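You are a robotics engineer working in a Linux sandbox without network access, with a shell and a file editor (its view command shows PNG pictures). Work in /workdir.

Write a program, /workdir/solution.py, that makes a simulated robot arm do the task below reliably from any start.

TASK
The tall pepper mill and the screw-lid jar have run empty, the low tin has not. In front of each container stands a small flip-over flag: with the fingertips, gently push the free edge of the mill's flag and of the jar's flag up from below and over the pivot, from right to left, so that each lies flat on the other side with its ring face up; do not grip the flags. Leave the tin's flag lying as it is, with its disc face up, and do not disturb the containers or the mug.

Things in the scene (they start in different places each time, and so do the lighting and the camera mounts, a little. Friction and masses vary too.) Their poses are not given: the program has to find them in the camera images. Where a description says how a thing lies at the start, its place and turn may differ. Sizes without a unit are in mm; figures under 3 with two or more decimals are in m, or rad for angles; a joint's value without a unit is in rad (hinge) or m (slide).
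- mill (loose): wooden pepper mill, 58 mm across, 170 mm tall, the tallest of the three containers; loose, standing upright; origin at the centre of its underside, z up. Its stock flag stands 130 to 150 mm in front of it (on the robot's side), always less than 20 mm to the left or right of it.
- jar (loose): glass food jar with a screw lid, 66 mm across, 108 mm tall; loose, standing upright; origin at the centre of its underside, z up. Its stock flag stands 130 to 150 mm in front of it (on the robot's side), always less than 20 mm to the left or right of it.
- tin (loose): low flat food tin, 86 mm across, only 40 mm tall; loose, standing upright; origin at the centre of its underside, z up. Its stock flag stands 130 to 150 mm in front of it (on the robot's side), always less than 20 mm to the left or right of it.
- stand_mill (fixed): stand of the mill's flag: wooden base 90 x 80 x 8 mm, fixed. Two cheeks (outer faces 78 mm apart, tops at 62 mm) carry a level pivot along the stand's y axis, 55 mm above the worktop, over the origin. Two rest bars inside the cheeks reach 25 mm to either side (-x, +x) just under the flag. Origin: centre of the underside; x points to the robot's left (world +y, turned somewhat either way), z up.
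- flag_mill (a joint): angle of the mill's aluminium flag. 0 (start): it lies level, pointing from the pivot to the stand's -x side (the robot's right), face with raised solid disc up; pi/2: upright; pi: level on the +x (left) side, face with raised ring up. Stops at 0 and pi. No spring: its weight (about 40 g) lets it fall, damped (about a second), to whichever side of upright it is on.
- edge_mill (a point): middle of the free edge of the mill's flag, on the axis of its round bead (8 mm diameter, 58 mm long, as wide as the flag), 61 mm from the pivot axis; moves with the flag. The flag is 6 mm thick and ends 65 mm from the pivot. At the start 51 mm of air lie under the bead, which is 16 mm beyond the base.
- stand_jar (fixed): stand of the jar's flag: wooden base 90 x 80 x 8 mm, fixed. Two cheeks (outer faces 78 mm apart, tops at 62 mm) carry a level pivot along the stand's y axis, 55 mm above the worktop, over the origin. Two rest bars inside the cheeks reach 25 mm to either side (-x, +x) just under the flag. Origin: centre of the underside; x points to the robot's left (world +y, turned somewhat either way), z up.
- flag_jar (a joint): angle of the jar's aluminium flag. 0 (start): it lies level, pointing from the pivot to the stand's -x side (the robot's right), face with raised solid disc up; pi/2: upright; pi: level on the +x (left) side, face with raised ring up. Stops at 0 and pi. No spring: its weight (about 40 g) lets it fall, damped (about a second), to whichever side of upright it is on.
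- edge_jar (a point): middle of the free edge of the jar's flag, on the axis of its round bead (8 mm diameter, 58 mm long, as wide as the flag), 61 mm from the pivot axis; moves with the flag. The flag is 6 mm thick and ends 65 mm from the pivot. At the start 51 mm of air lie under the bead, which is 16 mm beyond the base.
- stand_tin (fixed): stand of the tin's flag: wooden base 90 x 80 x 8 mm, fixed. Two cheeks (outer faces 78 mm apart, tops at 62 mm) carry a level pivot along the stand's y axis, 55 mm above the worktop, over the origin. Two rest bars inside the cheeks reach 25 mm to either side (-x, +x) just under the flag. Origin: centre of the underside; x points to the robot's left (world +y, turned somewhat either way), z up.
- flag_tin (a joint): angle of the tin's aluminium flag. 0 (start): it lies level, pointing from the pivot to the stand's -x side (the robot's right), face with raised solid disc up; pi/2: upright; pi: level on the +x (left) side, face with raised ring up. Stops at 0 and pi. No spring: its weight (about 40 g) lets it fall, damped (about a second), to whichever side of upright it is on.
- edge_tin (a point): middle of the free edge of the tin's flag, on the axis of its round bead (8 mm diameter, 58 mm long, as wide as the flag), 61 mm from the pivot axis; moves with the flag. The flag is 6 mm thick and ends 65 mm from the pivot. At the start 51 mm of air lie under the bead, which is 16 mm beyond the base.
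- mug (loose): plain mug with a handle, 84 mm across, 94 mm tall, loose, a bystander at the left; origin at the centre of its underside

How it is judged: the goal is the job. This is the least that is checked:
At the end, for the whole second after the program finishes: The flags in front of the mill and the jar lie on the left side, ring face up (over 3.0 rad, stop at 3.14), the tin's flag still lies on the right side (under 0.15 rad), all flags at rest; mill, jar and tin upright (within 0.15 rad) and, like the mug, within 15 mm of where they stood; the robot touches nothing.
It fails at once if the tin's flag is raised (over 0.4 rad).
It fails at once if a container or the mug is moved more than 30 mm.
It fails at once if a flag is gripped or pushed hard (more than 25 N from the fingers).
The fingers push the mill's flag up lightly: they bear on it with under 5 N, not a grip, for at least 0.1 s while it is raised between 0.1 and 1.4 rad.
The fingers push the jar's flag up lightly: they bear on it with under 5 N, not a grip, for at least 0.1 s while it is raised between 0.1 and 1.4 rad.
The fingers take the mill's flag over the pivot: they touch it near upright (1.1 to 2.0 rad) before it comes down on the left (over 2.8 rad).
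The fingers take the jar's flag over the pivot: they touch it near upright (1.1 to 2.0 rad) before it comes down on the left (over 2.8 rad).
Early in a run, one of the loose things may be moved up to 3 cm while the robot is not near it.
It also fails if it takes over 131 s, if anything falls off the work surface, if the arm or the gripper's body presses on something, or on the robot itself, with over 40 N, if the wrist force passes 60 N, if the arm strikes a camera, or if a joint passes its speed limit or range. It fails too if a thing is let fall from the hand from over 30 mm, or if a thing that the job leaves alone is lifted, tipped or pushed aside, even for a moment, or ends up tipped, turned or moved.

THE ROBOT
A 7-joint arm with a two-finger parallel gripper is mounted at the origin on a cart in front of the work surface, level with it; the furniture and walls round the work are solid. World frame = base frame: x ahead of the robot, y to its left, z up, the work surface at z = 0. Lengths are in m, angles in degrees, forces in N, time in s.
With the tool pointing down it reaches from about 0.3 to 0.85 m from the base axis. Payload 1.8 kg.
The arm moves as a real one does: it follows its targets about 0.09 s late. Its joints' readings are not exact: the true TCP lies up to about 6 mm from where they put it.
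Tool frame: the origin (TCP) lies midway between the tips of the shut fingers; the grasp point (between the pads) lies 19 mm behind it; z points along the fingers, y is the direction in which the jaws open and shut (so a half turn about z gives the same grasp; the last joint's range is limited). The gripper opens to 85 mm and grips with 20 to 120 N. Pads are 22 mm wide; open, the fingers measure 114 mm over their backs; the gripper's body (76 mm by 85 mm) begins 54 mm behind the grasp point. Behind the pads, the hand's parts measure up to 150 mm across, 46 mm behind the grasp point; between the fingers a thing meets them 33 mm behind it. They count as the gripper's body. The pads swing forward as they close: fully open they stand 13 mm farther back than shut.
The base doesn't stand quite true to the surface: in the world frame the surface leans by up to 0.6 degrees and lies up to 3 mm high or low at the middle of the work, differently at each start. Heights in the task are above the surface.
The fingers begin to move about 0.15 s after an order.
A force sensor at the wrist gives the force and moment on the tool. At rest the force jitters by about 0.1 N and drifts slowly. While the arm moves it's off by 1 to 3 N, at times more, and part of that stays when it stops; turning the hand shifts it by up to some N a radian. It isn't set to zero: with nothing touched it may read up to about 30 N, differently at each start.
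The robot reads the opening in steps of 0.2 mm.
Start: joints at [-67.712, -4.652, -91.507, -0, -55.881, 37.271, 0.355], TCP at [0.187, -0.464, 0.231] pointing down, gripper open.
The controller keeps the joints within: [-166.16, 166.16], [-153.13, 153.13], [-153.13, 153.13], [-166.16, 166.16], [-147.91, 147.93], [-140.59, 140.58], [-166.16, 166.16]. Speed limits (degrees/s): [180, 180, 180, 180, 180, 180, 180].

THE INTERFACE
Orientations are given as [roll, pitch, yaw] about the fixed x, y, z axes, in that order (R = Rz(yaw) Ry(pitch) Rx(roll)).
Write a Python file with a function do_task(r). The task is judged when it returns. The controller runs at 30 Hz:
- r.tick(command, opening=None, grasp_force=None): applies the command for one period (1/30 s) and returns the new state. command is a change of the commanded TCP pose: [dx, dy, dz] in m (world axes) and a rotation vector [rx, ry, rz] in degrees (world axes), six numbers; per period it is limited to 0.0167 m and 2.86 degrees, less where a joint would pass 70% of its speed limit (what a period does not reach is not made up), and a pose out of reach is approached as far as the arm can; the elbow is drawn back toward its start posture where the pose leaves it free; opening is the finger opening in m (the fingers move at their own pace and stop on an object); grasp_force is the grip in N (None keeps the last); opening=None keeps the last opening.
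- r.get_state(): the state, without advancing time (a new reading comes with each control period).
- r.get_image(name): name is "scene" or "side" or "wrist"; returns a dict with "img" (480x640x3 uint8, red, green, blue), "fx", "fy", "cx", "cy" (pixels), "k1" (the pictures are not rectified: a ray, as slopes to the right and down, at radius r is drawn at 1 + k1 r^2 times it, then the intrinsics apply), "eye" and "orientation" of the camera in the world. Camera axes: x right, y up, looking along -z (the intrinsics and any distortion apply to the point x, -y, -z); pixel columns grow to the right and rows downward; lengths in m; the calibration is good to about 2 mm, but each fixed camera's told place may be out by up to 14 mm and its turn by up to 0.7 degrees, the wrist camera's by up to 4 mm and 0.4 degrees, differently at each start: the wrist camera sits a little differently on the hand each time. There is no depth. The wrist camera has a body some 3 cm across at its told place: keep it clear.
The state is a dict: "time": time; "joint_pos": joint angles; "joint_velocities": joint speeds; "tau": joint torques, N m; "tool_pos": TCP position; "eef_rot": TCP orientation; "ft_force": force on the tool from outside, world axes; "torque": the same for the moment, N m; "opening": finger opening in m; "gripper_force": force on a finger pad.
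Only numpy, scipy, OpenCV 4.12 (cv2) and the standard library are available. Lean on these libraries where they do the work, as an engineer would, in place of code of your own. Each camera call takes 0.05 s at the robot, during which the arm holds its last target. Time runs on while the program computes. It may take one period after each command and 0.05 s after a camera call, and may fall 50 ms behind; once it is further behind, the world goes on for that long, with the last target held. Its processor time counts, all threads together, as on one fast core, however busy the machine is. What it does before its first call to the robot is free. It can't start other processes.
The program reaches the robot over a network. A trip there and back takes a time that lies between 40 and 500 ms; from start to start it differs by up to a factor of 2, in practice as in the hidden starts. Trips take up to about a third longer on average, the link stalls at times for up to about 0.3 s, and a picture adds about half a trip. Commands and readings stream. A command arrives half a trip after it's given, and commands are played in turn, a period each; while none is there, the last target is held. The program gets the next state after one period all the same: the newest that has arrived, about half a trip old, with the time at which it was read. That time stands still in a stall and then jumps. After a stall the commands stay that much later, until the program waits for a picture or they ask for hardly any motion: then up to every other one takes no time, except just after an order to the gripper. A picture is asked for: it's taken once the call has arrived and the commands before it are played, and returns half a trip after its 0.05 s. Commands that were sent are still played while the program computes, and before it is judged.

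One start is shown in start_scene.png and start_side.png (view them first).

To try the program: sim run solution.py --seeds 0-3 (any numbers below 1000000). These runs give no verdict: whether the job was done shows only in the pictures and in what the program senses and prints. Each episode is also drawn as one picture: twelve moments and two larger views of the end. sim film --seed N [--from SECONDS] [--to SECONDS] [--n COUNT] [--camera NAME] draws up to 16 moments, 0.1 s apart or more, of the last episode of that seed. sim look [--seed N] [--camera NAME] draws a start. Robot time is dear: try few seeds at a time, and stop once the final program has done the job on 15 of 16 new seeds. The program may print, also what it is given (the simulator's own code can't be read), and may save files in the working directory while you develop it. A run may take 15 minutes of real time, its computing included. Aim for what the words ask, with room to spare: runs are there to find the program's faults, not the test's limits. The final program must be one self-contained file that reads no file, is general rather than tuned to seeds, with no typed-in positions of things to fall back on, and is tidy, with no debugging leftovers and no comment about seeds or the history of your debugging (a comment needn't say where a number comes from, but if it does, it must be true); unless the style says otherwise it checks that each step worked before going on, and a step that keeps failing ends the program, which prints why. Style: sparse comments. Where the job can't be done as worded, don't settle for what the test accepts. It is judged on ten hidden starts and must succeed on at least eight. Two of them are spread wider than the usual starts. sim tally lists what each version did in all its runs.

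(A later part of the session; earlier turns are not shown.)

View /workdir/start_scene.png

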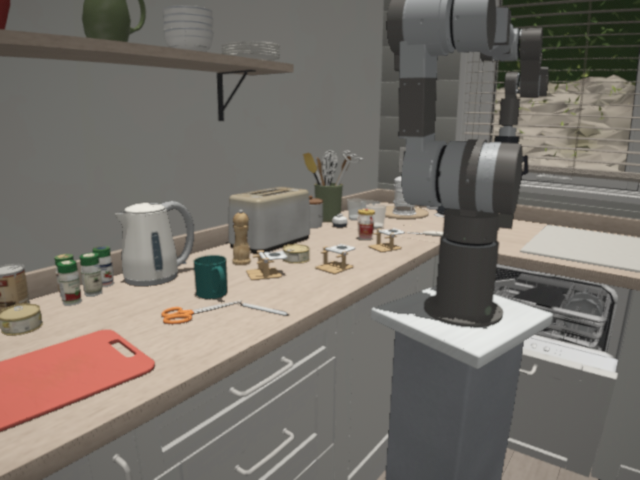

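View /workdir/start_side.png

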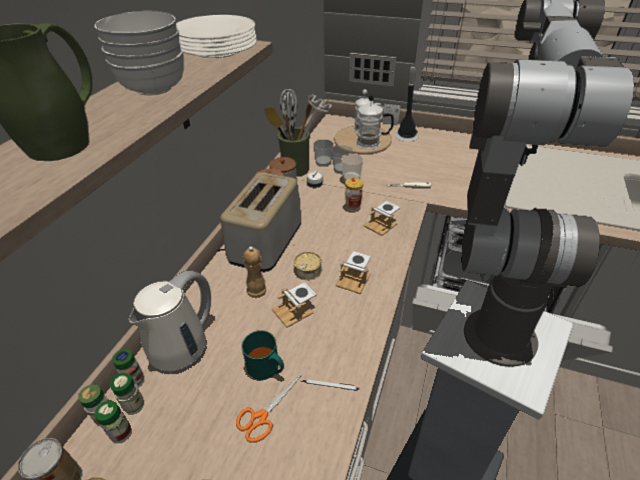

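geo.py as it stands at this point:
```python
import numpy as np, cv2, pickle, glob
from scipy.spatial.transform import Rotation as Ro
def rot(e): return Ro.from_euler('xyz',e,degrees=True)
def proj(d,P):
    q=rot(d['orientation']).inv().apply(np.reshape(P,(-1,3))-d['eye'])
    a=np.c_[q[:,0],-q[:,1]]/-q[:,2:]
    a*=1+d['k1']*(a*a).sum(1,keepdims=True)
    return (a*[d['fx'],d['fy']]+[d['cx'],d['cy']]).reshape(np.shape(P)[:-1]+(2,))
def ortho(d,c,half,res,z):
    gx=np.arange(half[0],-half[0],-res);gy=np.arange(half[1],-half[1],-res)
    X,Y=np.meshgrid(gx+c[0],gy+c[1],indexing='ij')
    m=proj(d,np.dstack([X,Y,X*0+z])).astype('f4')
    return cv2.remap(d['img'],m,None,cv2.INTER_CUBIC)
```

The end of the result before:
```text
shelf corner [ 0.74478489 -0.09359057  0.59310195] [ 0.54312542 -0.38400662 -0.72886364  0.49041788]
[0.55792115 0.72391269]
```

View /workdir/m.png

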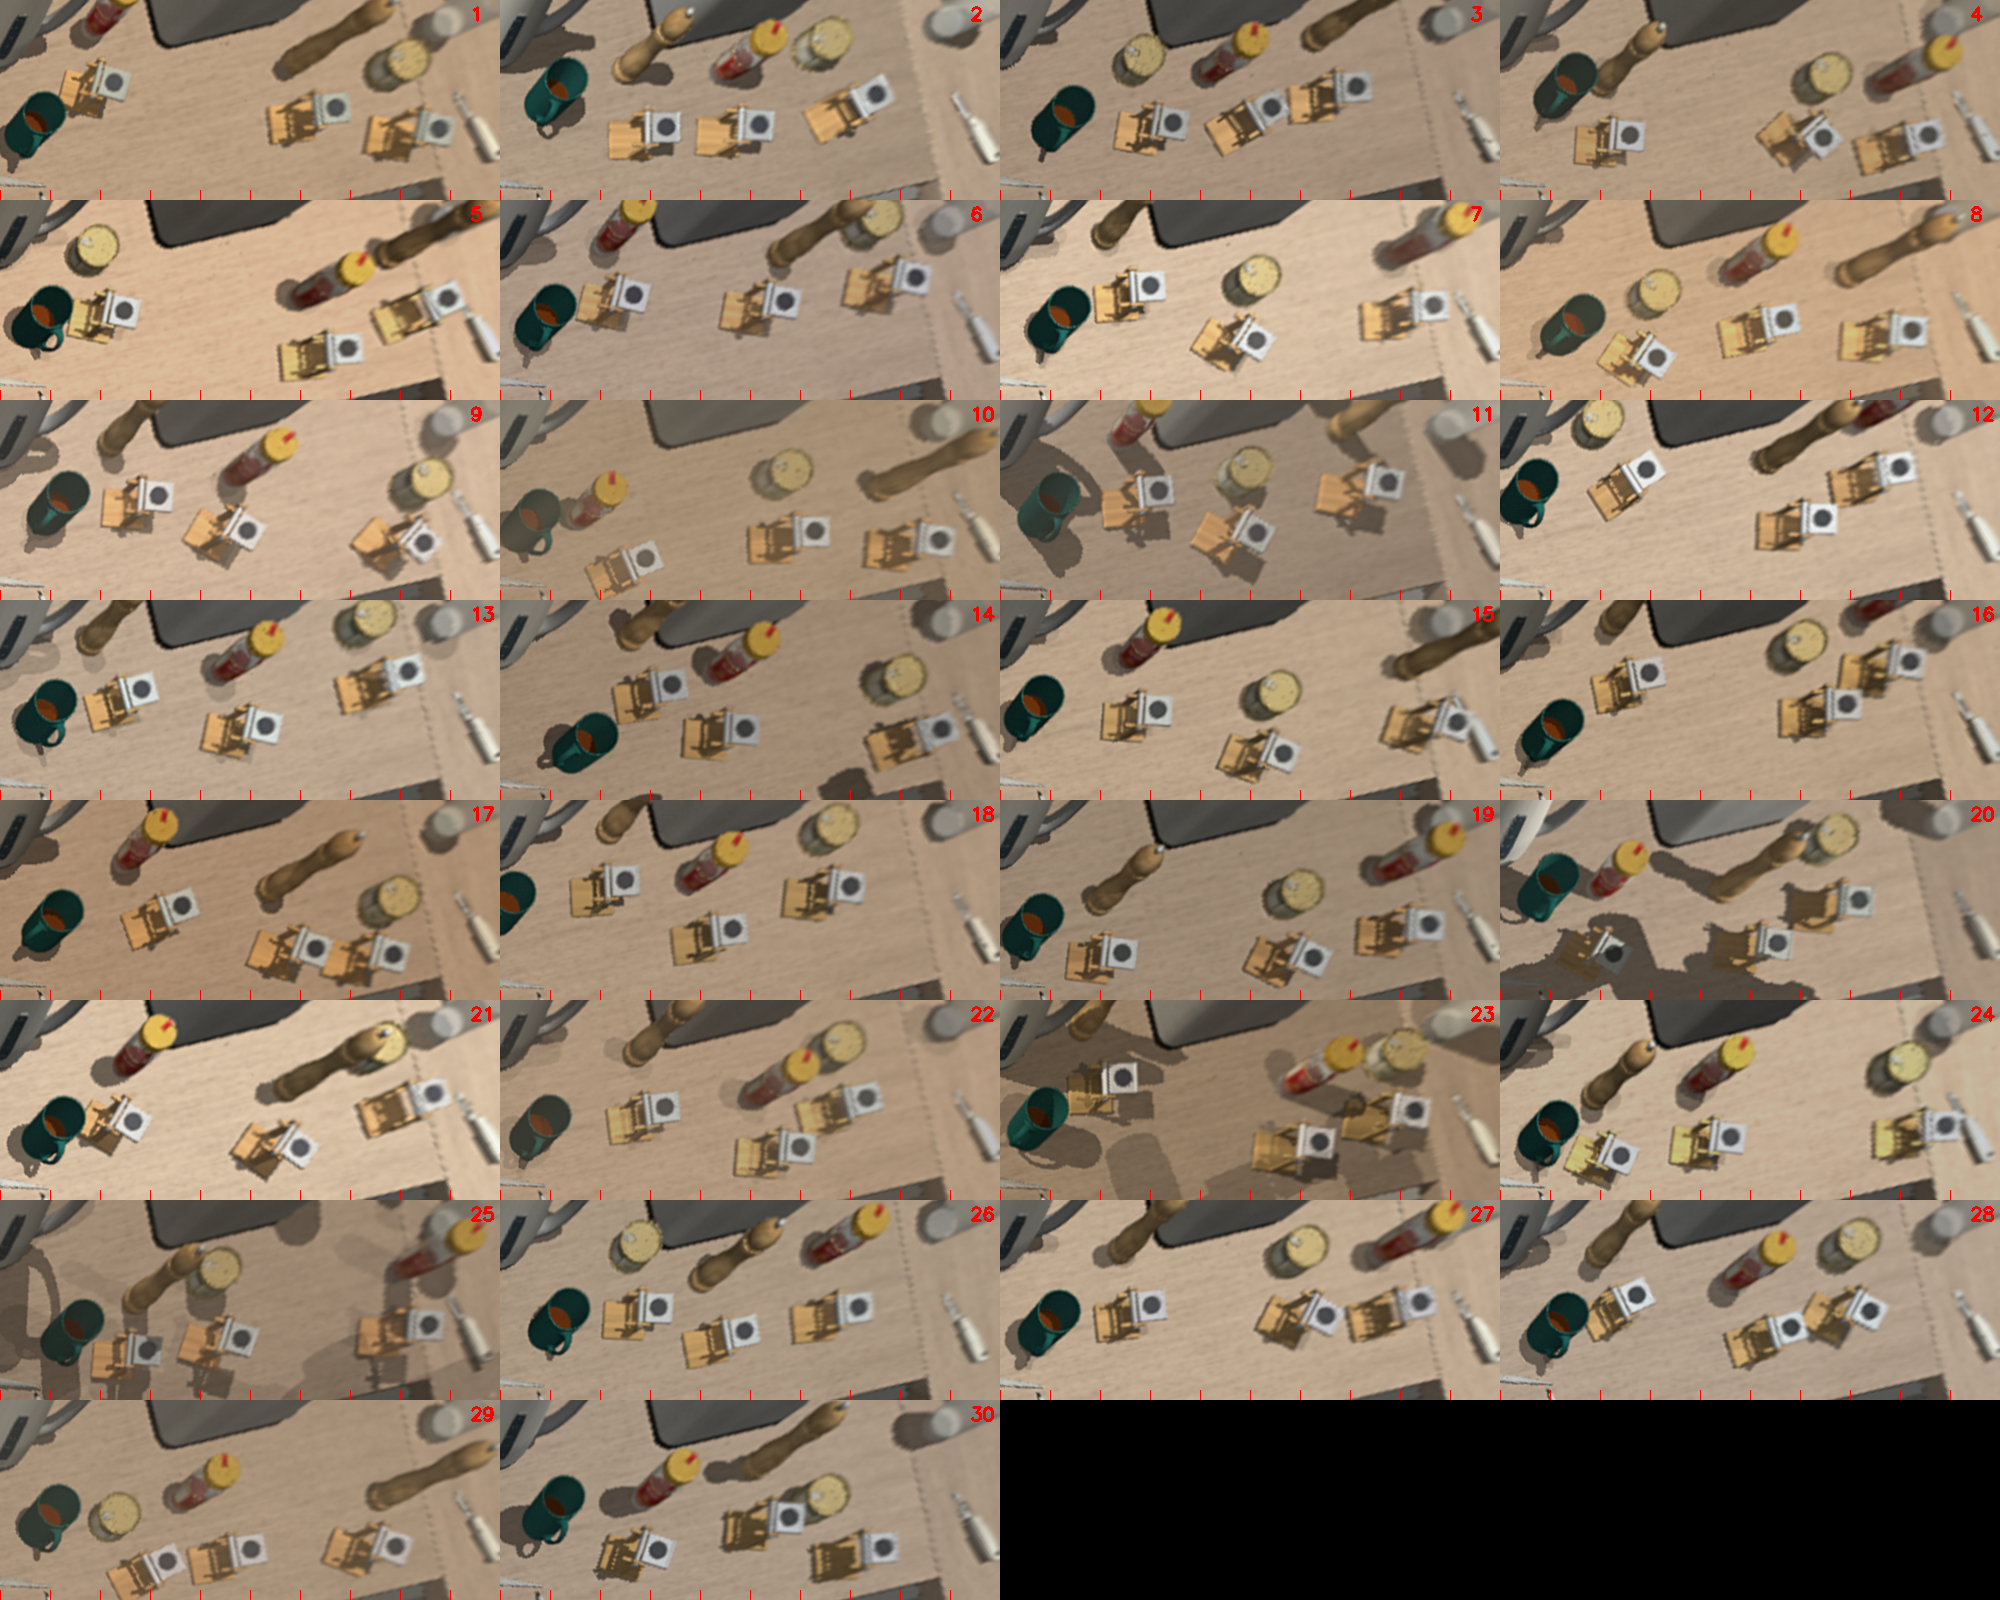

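```bash
cd /workdir; cat > p2.py <<'E'
import numpy as np, cv2, pickle, time
from scipy.spatial.transform import Rotation as Ro
def rot(e): return Ro.from_euler('xyz',e,degrees=True)
def do_task(r):
    s=r.get_state(); P=[s['tool_pos'].copy(),rot(s['eef_rot'])]
    tag=int(abs(s['ft_force'][0])*1000); out=[]; log=[]; print('tag',tag)
    def move(p,R,v=.3,w=60,o=.085):
        dp=np.array(p)-P[0]; dr=(R*P[1].inv()).as_rotvec(degrees=True)
        n=int(max(np.linalg.norm(dp)/v,np.linalg.norm(dr)/w,.4)*1.5*30)
        u=np.linspace(0,1,n+1); u=u*u*(3-2*u)
        for d in np.diff(u): log.append(r.tick(np.r_[dp*d,dr*d],opening=o))
        P[:]=np.array(p),R
    def shot():
        for i in range(12): r.tick(np.zeros(6))
        d=r.get_image('wrist'); s=r.tick(np.zeros(6)); d['s']=s; out.append(d)
        R=rot(s['eef_rot'])
        print(round(s['time'],2),(s['tool_pos']-P[0]).round(4),(R*P[1].inv()).as_rotvec(degrees=True).round(2),s['joint_pos'].round(0),R.inv().apply(d['eye']-s['tool_pos']).round(4))
        P[:]=s['tool_pos'].copy(),R
    D=Ro.from_euler('y',-17,degrees=True)*rot([180,0,0])
    move([.40,-.3,.35],D); shot()
    for y in (-.11,.08,.27):
        move([.40,y,.35],D); shot()
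    for y in (.28,.12,-.04,-.2,-.36):
        move([.52,y,.35],D); shot()
    def T(t,a): return Ro.from_euler('z',a,degrees=True)*Ro.from_euler('x',t,degrees=True)*rot([180,0,90])
    for p,t,a in (([.5,-.4,.23],35,0),([.36,-.3,.23],40,-30),([.4,.2,.23],40,-20)):
        move(p,T(t,a),o=0); shot()
    pickle.dump((out,log),open(f'/workdir/d/b{tag}.pk','wb'))
E
sim run p2.py --seeds 20,23,25,16 | cut -c1-150; python3 -c "
from geo import *
I=[]
for k,f in enumerate(sorted(glob.glob('d/b*.pk'))):
  V=pickle.load(open(f,'rb'))[0]
  I.append(np.hstack([cv2.resize(V[i]['img'][:,:,::-1],(480,360),interpolation=cv2.INTER_AREA) for i in (1,3,5,8)]))
cv2.imwrite('m.png',np.vstack(I))"
```

View /workdir/m.png

```text
seed 20: ran (28.52 s)
  peaks (forces smoothed over 0.04 s; joint_speed as a share of its limit): {'wrist_N': 4.66, 'joint_speed': 0.48}
  printed:
    tag 7474
    2.6 [ 0.0016 -0.0061  0.009 ] [-0.06 -1.09 -0.04] [-49. -18. -90.  14. -59.  36. -46.] [ 0.0767 -0.0127 -0.1404]
    4.63 [0.0005 0.0007 0.0007] [-0.02 -0.09  0.11] [ -22.  -35. -102.    6.  -66.   31.  -20.] [ 0.0774 -0.0127 -0.1411]
    6.78 [-0.0003 -0.0007 -0.0007] [ 0.02  0.09 -0.1 ] [  17.  -37. -104.   -5.  -66.   30.   16.] [ 0.0768 -0.0117 -0.1402]
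    8.78 [ 0.0001 -0.0002  0.0001] [-0.   -0.01 -0.02] [ 45. -21. -94. -12. -60.  35.  43.] [ 0.0771 -0.0125 -0.1407]
    10.45 [0.0002 0.0004 0.0002] [ 0.   -0.04  0.03] [ 36.  -5. -82. -10. -52.  37.  35.] [ 0.0767 -0.0133 -0.1396]
    12.27 [-0.0001 -0.0008  0.0006] [ 0.03 -0.04 -0.08] [ 17. -16. -91.  -5. -56.  33.  17.] [ 0.0774 -0.0125 -0.1419]
    14.02 [-0.0006  0.0009 -0.0014] [-0.03  0.15  0.11] [ -5. -19. -92.   2. -57.  33.  -5.] [ 0.076  -0.0133 -0.1389]
    15.97 [ 0.0005 -0.0003 -0.0001] [ 0.06 -0.02 -0.04] [-27. -12. -87.   8. -54.  35. -26.] [ 0.077  -0.0126 -0.1407]
    17.75 [0.0003 0.0001 0.0008] [-0.06 -0.07  0.03] [-42.   2. -74.  11. -49.  41. -41.] [ 0.0769 -0.0125 -0.1406]
    21.06 [ 0.0002 -0.0006  0.0001] [-0.06 -0.04 -0.03] [ -52.   45.  -41.   24.  -45.   76. -135.] [ 0.0764 -0.0121 -0.1409]
    23.11 [-0.0008  0.0011 -0.001 ] [0.16 0.07 0.01] [ -69.    7.  -89.   32.  -59.   50. -125.] [ 0.0779 -0.0123 -0.1408]
    26.81 [ 0.0007 -0.0009  0.0008] [-0.08 -0.1  -0.07] [ -14.  -34. -124.   40.  -67.   19.  -85.] [ 0.0773 -0.0126 -0.1407]
seed 23: ran (30.37 s)
  peaks (forces smoothed over 0.04 s; joint_speed as a share of its limit): {'wrist_N': 4.24, 'joint_speed': 0.48}
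  printed:
    tag 9142
    2.63 [ 0.0016 -0.0061  0.009 ] [-0.06 -1.09 -0.04] [-49. -18. -90.  14. -59.  36. -46.] [ 0.0768 -0.0127 -0.1405]
    4.87 [0.0004 0.0007 0.0009] [-0.03 -0.11  0.1 ] [ -22.  -35. -102.    6.  -66.   31.  -20.] [ 0.0774 -0.0127 -0.1411]
    7.02 [-0.0003 -0.0008 -0.0008] [ 0.03  0.09 -0.11] [  17.  -37. -104.   -5.  -66.   30.   16.] [ 0.0767 -0.0115 -0.1397]
    9.18 [-0.      0.0002 -0.0002] [-0.05  0.03  0.04] [ 45. -21. -94. -12. -60.  35.  43.] [ 0.077  -0.0127 -0.1396]
    10.93 [-0.0001  0.0002  0.0007] [ 0.07 -0.06  0.01] [ 36.  -5. -82. -10. -52.  37.  35.] [ 0.0771 -0.0125 -0.1412]
    13.01 [ 0.0003 -0.0006 -0.0005] [-0.01  0.04 -0.07] [ 17. -16. -91.  -5. -56.  33.  17.] [ 0.0774 -0.0126 -0.141 ]
    15.07 [-0.0004  0.0006 -0.0003] [-0.02  0.04  0.08] [ -5. -19. -92.   2. -57.  33.  -5.] [ 0.0757 -0.0135 -0.1392]
    17.02 [ 0.0003 -0.0006 -0.0005] [ 0.06  0.02 -0.08] [-27. -12. -87.   8. -54.  35. -26.] [ 0.077  -0.0125 -0.1408]
    19.03 [0.0003 0.0007 0.0005] [-0.02 -0.04  0.09] [-42.   2. -74.  11. -49.  41. -41.] [ 0.0769 -0.0126 -0.1403]
    22.62 [-0.0001 -0.0005  0.0005] [ 0.01 -0.05 -0.05] [ -52.   45.  -41.   24.  -45.   76. -135.] [ 0.0763 -0.012  -0.1412]
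    24.73 [-0.0003  0.0004  0.0002] [-0.01 -0.    0.  ] [ -68.    7.  -89.   32.  -58.   50. -125.] [ 0.0773 -0.0124 -0.1405]
    28.49 [ 0.0006 -0.0004  0.0001] [ 0.04 -0.05 -0.05] [ -14.  -34. -124.   40.  -67.   19.  -85.] [ 0.0772 -0.0124 -0.1408]
seed 25: ran (27.56 s)
  peaks (forces smoothed over 0.04 s; joint_speed as a share of its limit): {'wrist_N': 3.83, 'joint_speed': 0.48}
  printed:
    tag 516
    2.55 [ 0.0016 -0.0061  0.0089] [-0.06 -1.09 -0.04] [-49. -18. -90.  14. -59.  36. -46.] [ 0.0767 -0.0127 -0.1404]
    4.53 [0.0005 0.0008 0.0008] [-0.02 -0.1   0.12] [ -22.  -35. -102.    6.  -66.   31.  -20.] [ 0.0773 -0.0126 -0.141 ]
    6.46 [-0.0004 -0.001  -0.001 ] [ 0.01  0.12 -0.14] [  17.  -37. -104.   -5.  -66.   30.   16.] [ 0.0767 -0.0116 -0.1401]
    8.28 [ 0.0002 -0.0002  0.0002] [-0.07 -0.    0.  ] [ 45. -21. -94. -12. -60.  35.  43.] [ 0.077  -0.0126 -0.1404]
    9.97 [-0.0002  0.0007 -0.    ] [ 0.03 -0.01  0.06] [ 36.  -5. -82. -10. -52.  37.  35.] [ 0.0766 -0.0135 -0.1398]
    11.84 [ 0.0002 -0.0007  0.0007] [ 0.07 -0.07 -0.08] [ 17. -16. -91.  -5. -56.  33.  17.] [ 0.0773 -0.0124 -0.1422]
    13.66 [-0.0006  0.0009 -0.0011] [-0.03  0.11  0.11] [ -5. -19. -92.   2. -57.  33.  -5.] [ 0.0758 -0.0135 -0.1384]
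    15.41 [ 0.0004 -0.0007 -0.0001] [ 0.05 -0.02 -0.08] [-27. -12. -87.   8. -54.  35. -26.] [ 0.077  -0.0126 -0.1404]
    17.24 [0.0006 0.0009 0.0004] [-0.   -0.04  0.11] [-42.   2. -74.  11. -49.  41. -41.] [ 0.077  -0.0124 -0.1407]
    20.52 [-0.0001 -0.0008  0.0001] [ 0.01 -0.04 -0.07] [ -52.   45.  -41.   24.  -45.   76. -135.] [ 0.0767 -0.0121 -0.1415]
    22.37 [-0.0005  0.001  -0.0005] [0.09 0.06 0.02] [ -68.    7.  -89.   32.  -58.   50. -125.] [ 0.0778 -0.0124 -0.1407]
    25.92 [ 0.0006 -0.0008  0.0009] [-0.05 -0.11 -0.07] [ -14.  -34. -124.   40.  -67.   19.  -85.] [ 0.0775 -0.0121 -0.1412]
seed 16: ran (30.24 s)
  peaks (forces smoothed over 0.04 s; joint_speed as a share of its limit): {'wrist_N': 4.32, 'joint_speed': 0.46}
  printed:
    tag 3828
    2.72 [ 0.0017 -0.006   0.009 ] [-0.06 -1.09 -0.03] [-49. -18. -90.  14. -59.  36. -46.] [ 0.0765 -0.0129 -0.1403]
    4.83 [0.0004 0.0007 0.0007] [-0.02 -0.09  0.1 ] [ -22.  -35. -102.    6.  -66.   31.  -20.] [ 0.0774 -0.0127 -0.1411]
    7.03 [-0.0003 -0.0007 -0.0006] [ 0.02  0.07 -0.1 ] [  17.  -37. -104.   -5.  -66.   30.   16.] [ 0.0769 -0.0118 -0.14  ]
    9.22 [ 0.     -0.0001 -0.0007] [-0.1   0.07  0.  ] [ 45. -21. -94. -12. -60.  35.  43.] [ 0.0768 -0.0126 -0.1399]
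    10.96 [0.     0.0008 0.0007] [ 0.09 -0.07  0.05] [ 36.  -5. -82. -10. -52.  37.  35.] [ 0.0772 -0.0125 -0.1404]
    13.02 [ 0.0001 -0.0011  0.0006] [ 0.03 -0.04 -0.11] [ 17. -16. -91.  -5. -56.  33.  17.] [ 0.0775 -0.0125 -0.1422]
    14.93 [-0.0006  0.0012 -0.0012] [-0.03  0.12  0.13] [ -5. -19. -92.   2. -57.  33.  -5.] [ 0.0758 -0.0126 -0.139 ]
    16.97 [ 0.0004 -0.0011 -0.0003] [ 0.05 -0.   -0.12] [-27. -12. -87.   8. -54.  35. -26.] [ 0.0769 -0.0127 -0.1405]
    18.92 [0.0003 0.0009 0.0013] [-0.08 -0.1   0.1 ] [-42.   2. -74.  11. -49.  41. -41.] [ 0.0773 -0.0132 -0.1403]
    22.48 [-0.0001 -0.0005 -0.0004] [-0.04  0.02 -0.03] [ -52.   45.  -41.   24.  -45.   76. -135.] [ 0.0768 -0.012  -0.1418]
    24.63 [-0.0005  0.0009 -0.0008] [0.12 0.06 0.  ] [ -68.    7.  -89.   32.  -59.   50. -125.] [ 0.0778 -0.0123 -0.1407]
    28.44 [ 0.0004 -0.0007  0.0008] [-0.08 -0.08 -0.02] [ -14.  -34. -124.   40.  -67.   19.  -85.] [ 0.0775 -0.012  -0.1412]
seed 16 drawn, picture: /workdir/pics/film_7_16.png
seed 20 drawn, picture: /workdir/pics/film_7_20.png
seed 23 drawn, picture: /workdir/pics/film_7_23.png
seed 25 drawn, picture: /workdir/pics/film_7_25.png
4 run
```

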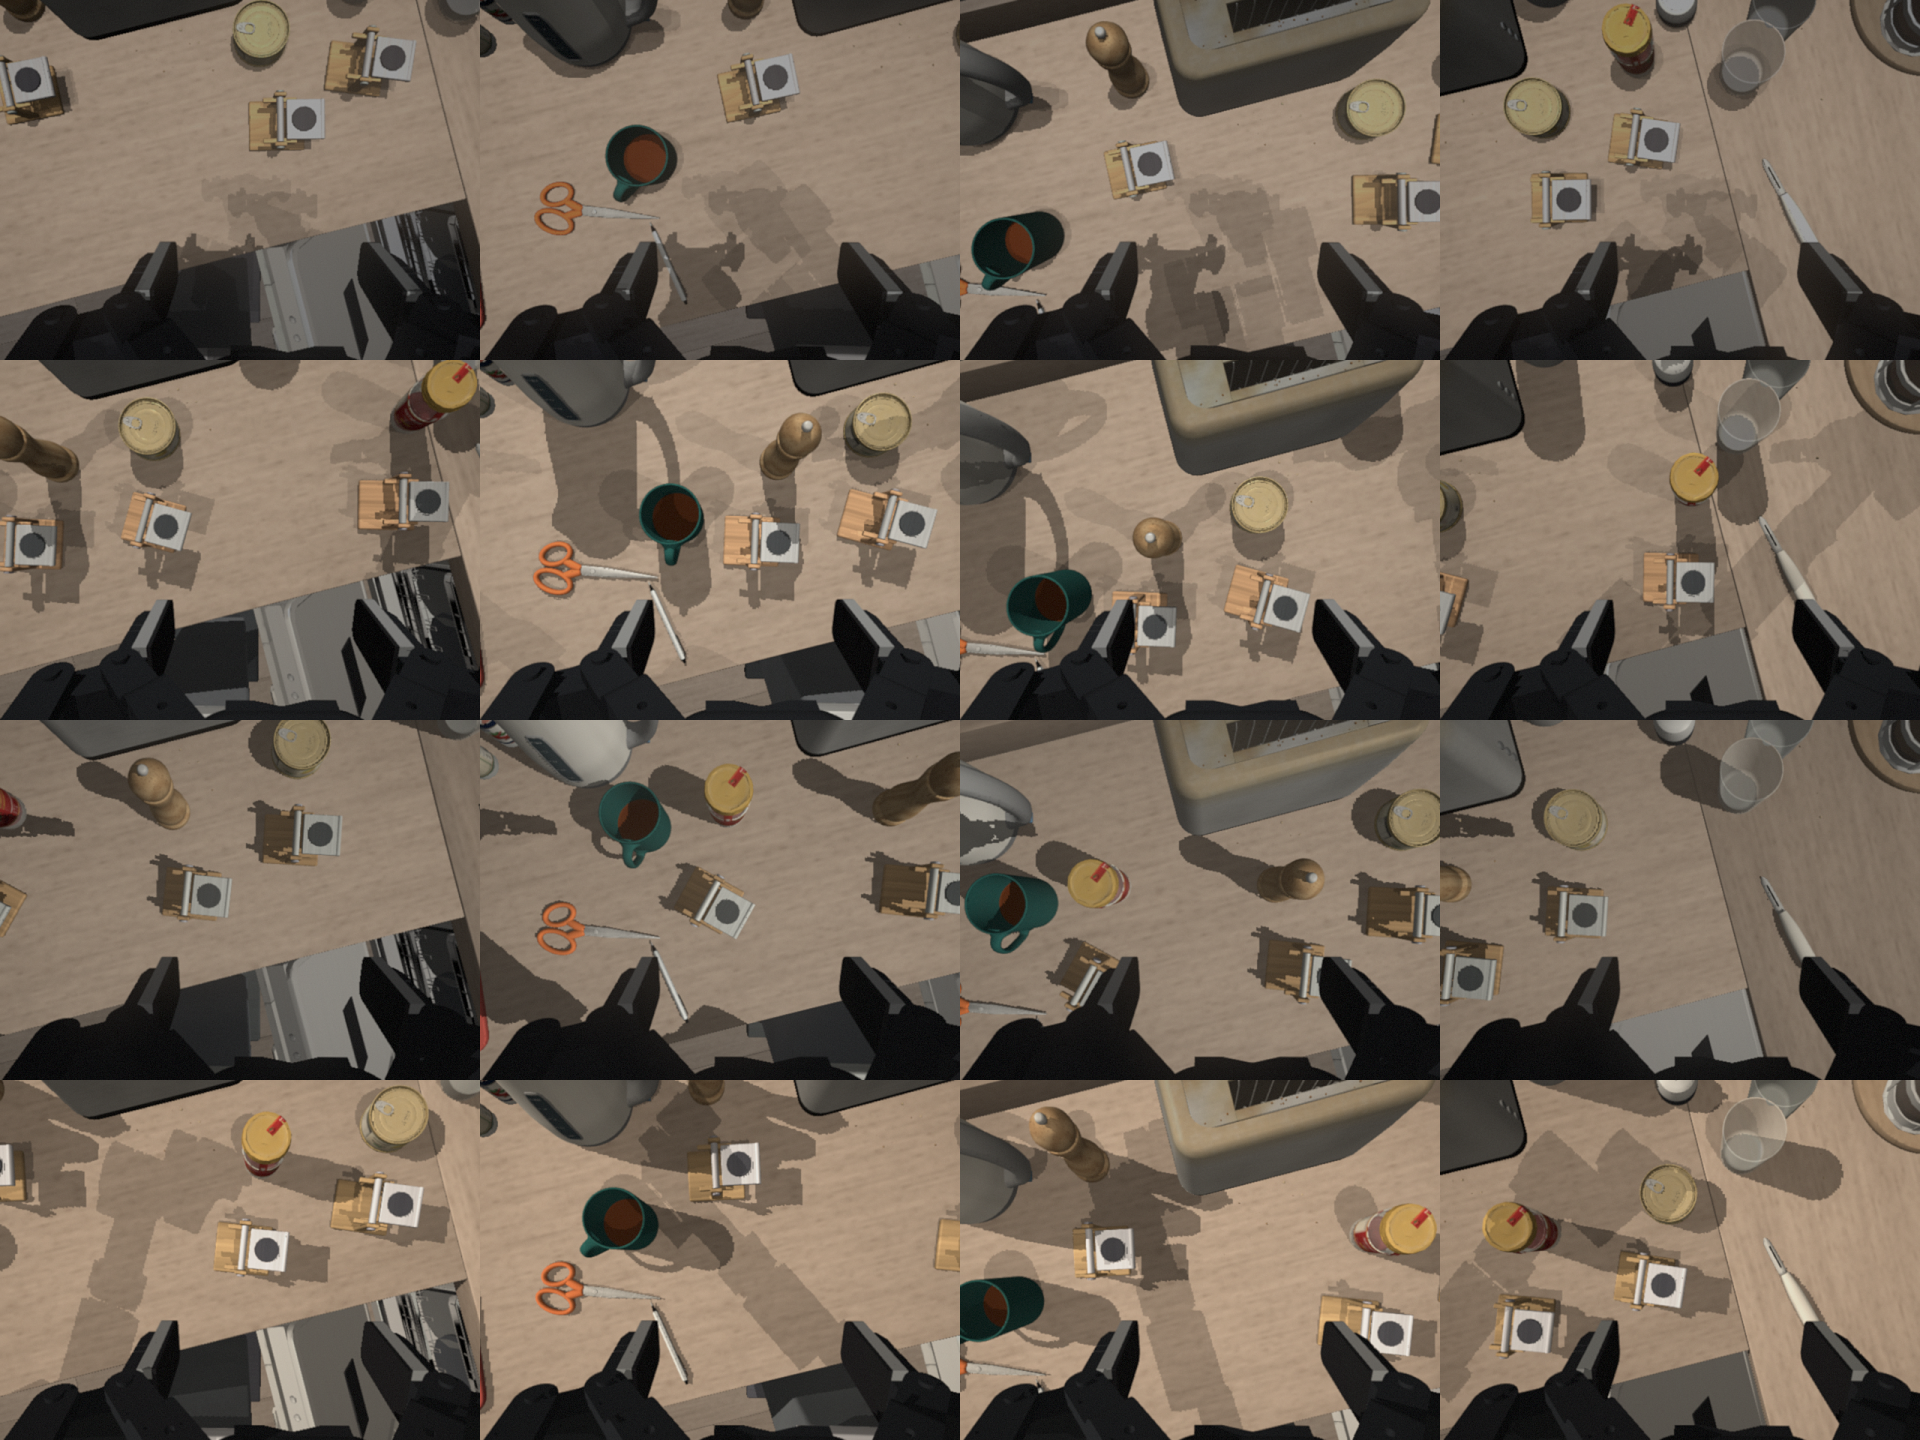

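```bash
cd /workdir; cat > kin.py <<'E'
from geo import *
from scipy.optimize import least_squares as L
AX=np.array([[0,0,1],[0,1,0],[0,-1,0],[0,0,1],[0,-1,0],[0,1,0],[0,0,1]],float)
def fk(p,q):
    q=np.radians(np.atleast_2d(q));R=Ro.identity(len(q));x=np.zeros((len(q),3))
    for i in range(7):
        x=x+R.apply(p[3*i:3*i+3]);R=R*Ro.from_rotvec(q[:,i:i+1]*AX[i])
    return x+R.apply(p[21:24]),R*Ro.from_rotvec(p[24:27])
if __name__=='__main__':
    log=pickle.load(open(sorted(glob.glob('d/b*.pk'))[0],'rb'))[1][::4]
    Q=np.array([s['joint_pos'] for s in log]);X=np.array([s['tool_pos'] for s in log]);RR=rot([s['eef_rot'] for s in log])
    import itertools
    best=None
    for a,b in itertools.product((1,-1),(1,-1)):
        AX[3,2]=a;AX[6,2]=b
        def f(p):
            x,R=fk(p,Q);return np.r_[(x-X).ravel(),.3*(R*RR.inv()).as_rotvec().ravel(),1e-3*p[:24]]
        r=L(f,np.r_[np.zeros(26),3.1]);print(a,b,np.abs(r.fun).max())
        if best is None or r.cost<best[0]: best=(r.cost,r.x,AX.copy())
    print(best[1].reshape(-1,3).round(3));pickle.dump(best[1:],open('kin.pk','wb'))
E
python3 kin.py; python3 -c "
from geo import *
I=[]
for k,f in enumerate(sorted(glob.glob('d/b*.pk'))):
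  V=pickle.load(open(f,'rb'))[0]
  M=np.max([v['img'] for v in V[:9]],0);S=np.max([v['img'] for v in V[9:]],0)
  I.append(np.hstack([cv2.resize(x,None,fx=5,fy=5,interpolation=cv2.INTER_CUBIC) for x in (M[305:385,170:270],M[305:385,460:560],S[280:360,305:405])]))
cv2.imwrite('m.png',np.vstack(I)[:,:,::-1])"
```

View /workdir/m.png

```text
1 1 0.0003225691578598124
1 -1 0.8317092667968304
-1 1 0.27450980500167804
-1 -1 0.8936698455606367
[[ 0.     0.     0.16 ]
 [-0.     0.005  0.16 ]
 [ 0.     0.005  0.323]
 [ 0.     0.005  0.224]
 [-0.    -0.006  0.224]
 [-0.    -0.006  0.131]
 [ 0.    -0.006  0.165]
 [-0.    -0.     0.165]
 [ 0.     0.     3.142]]
```

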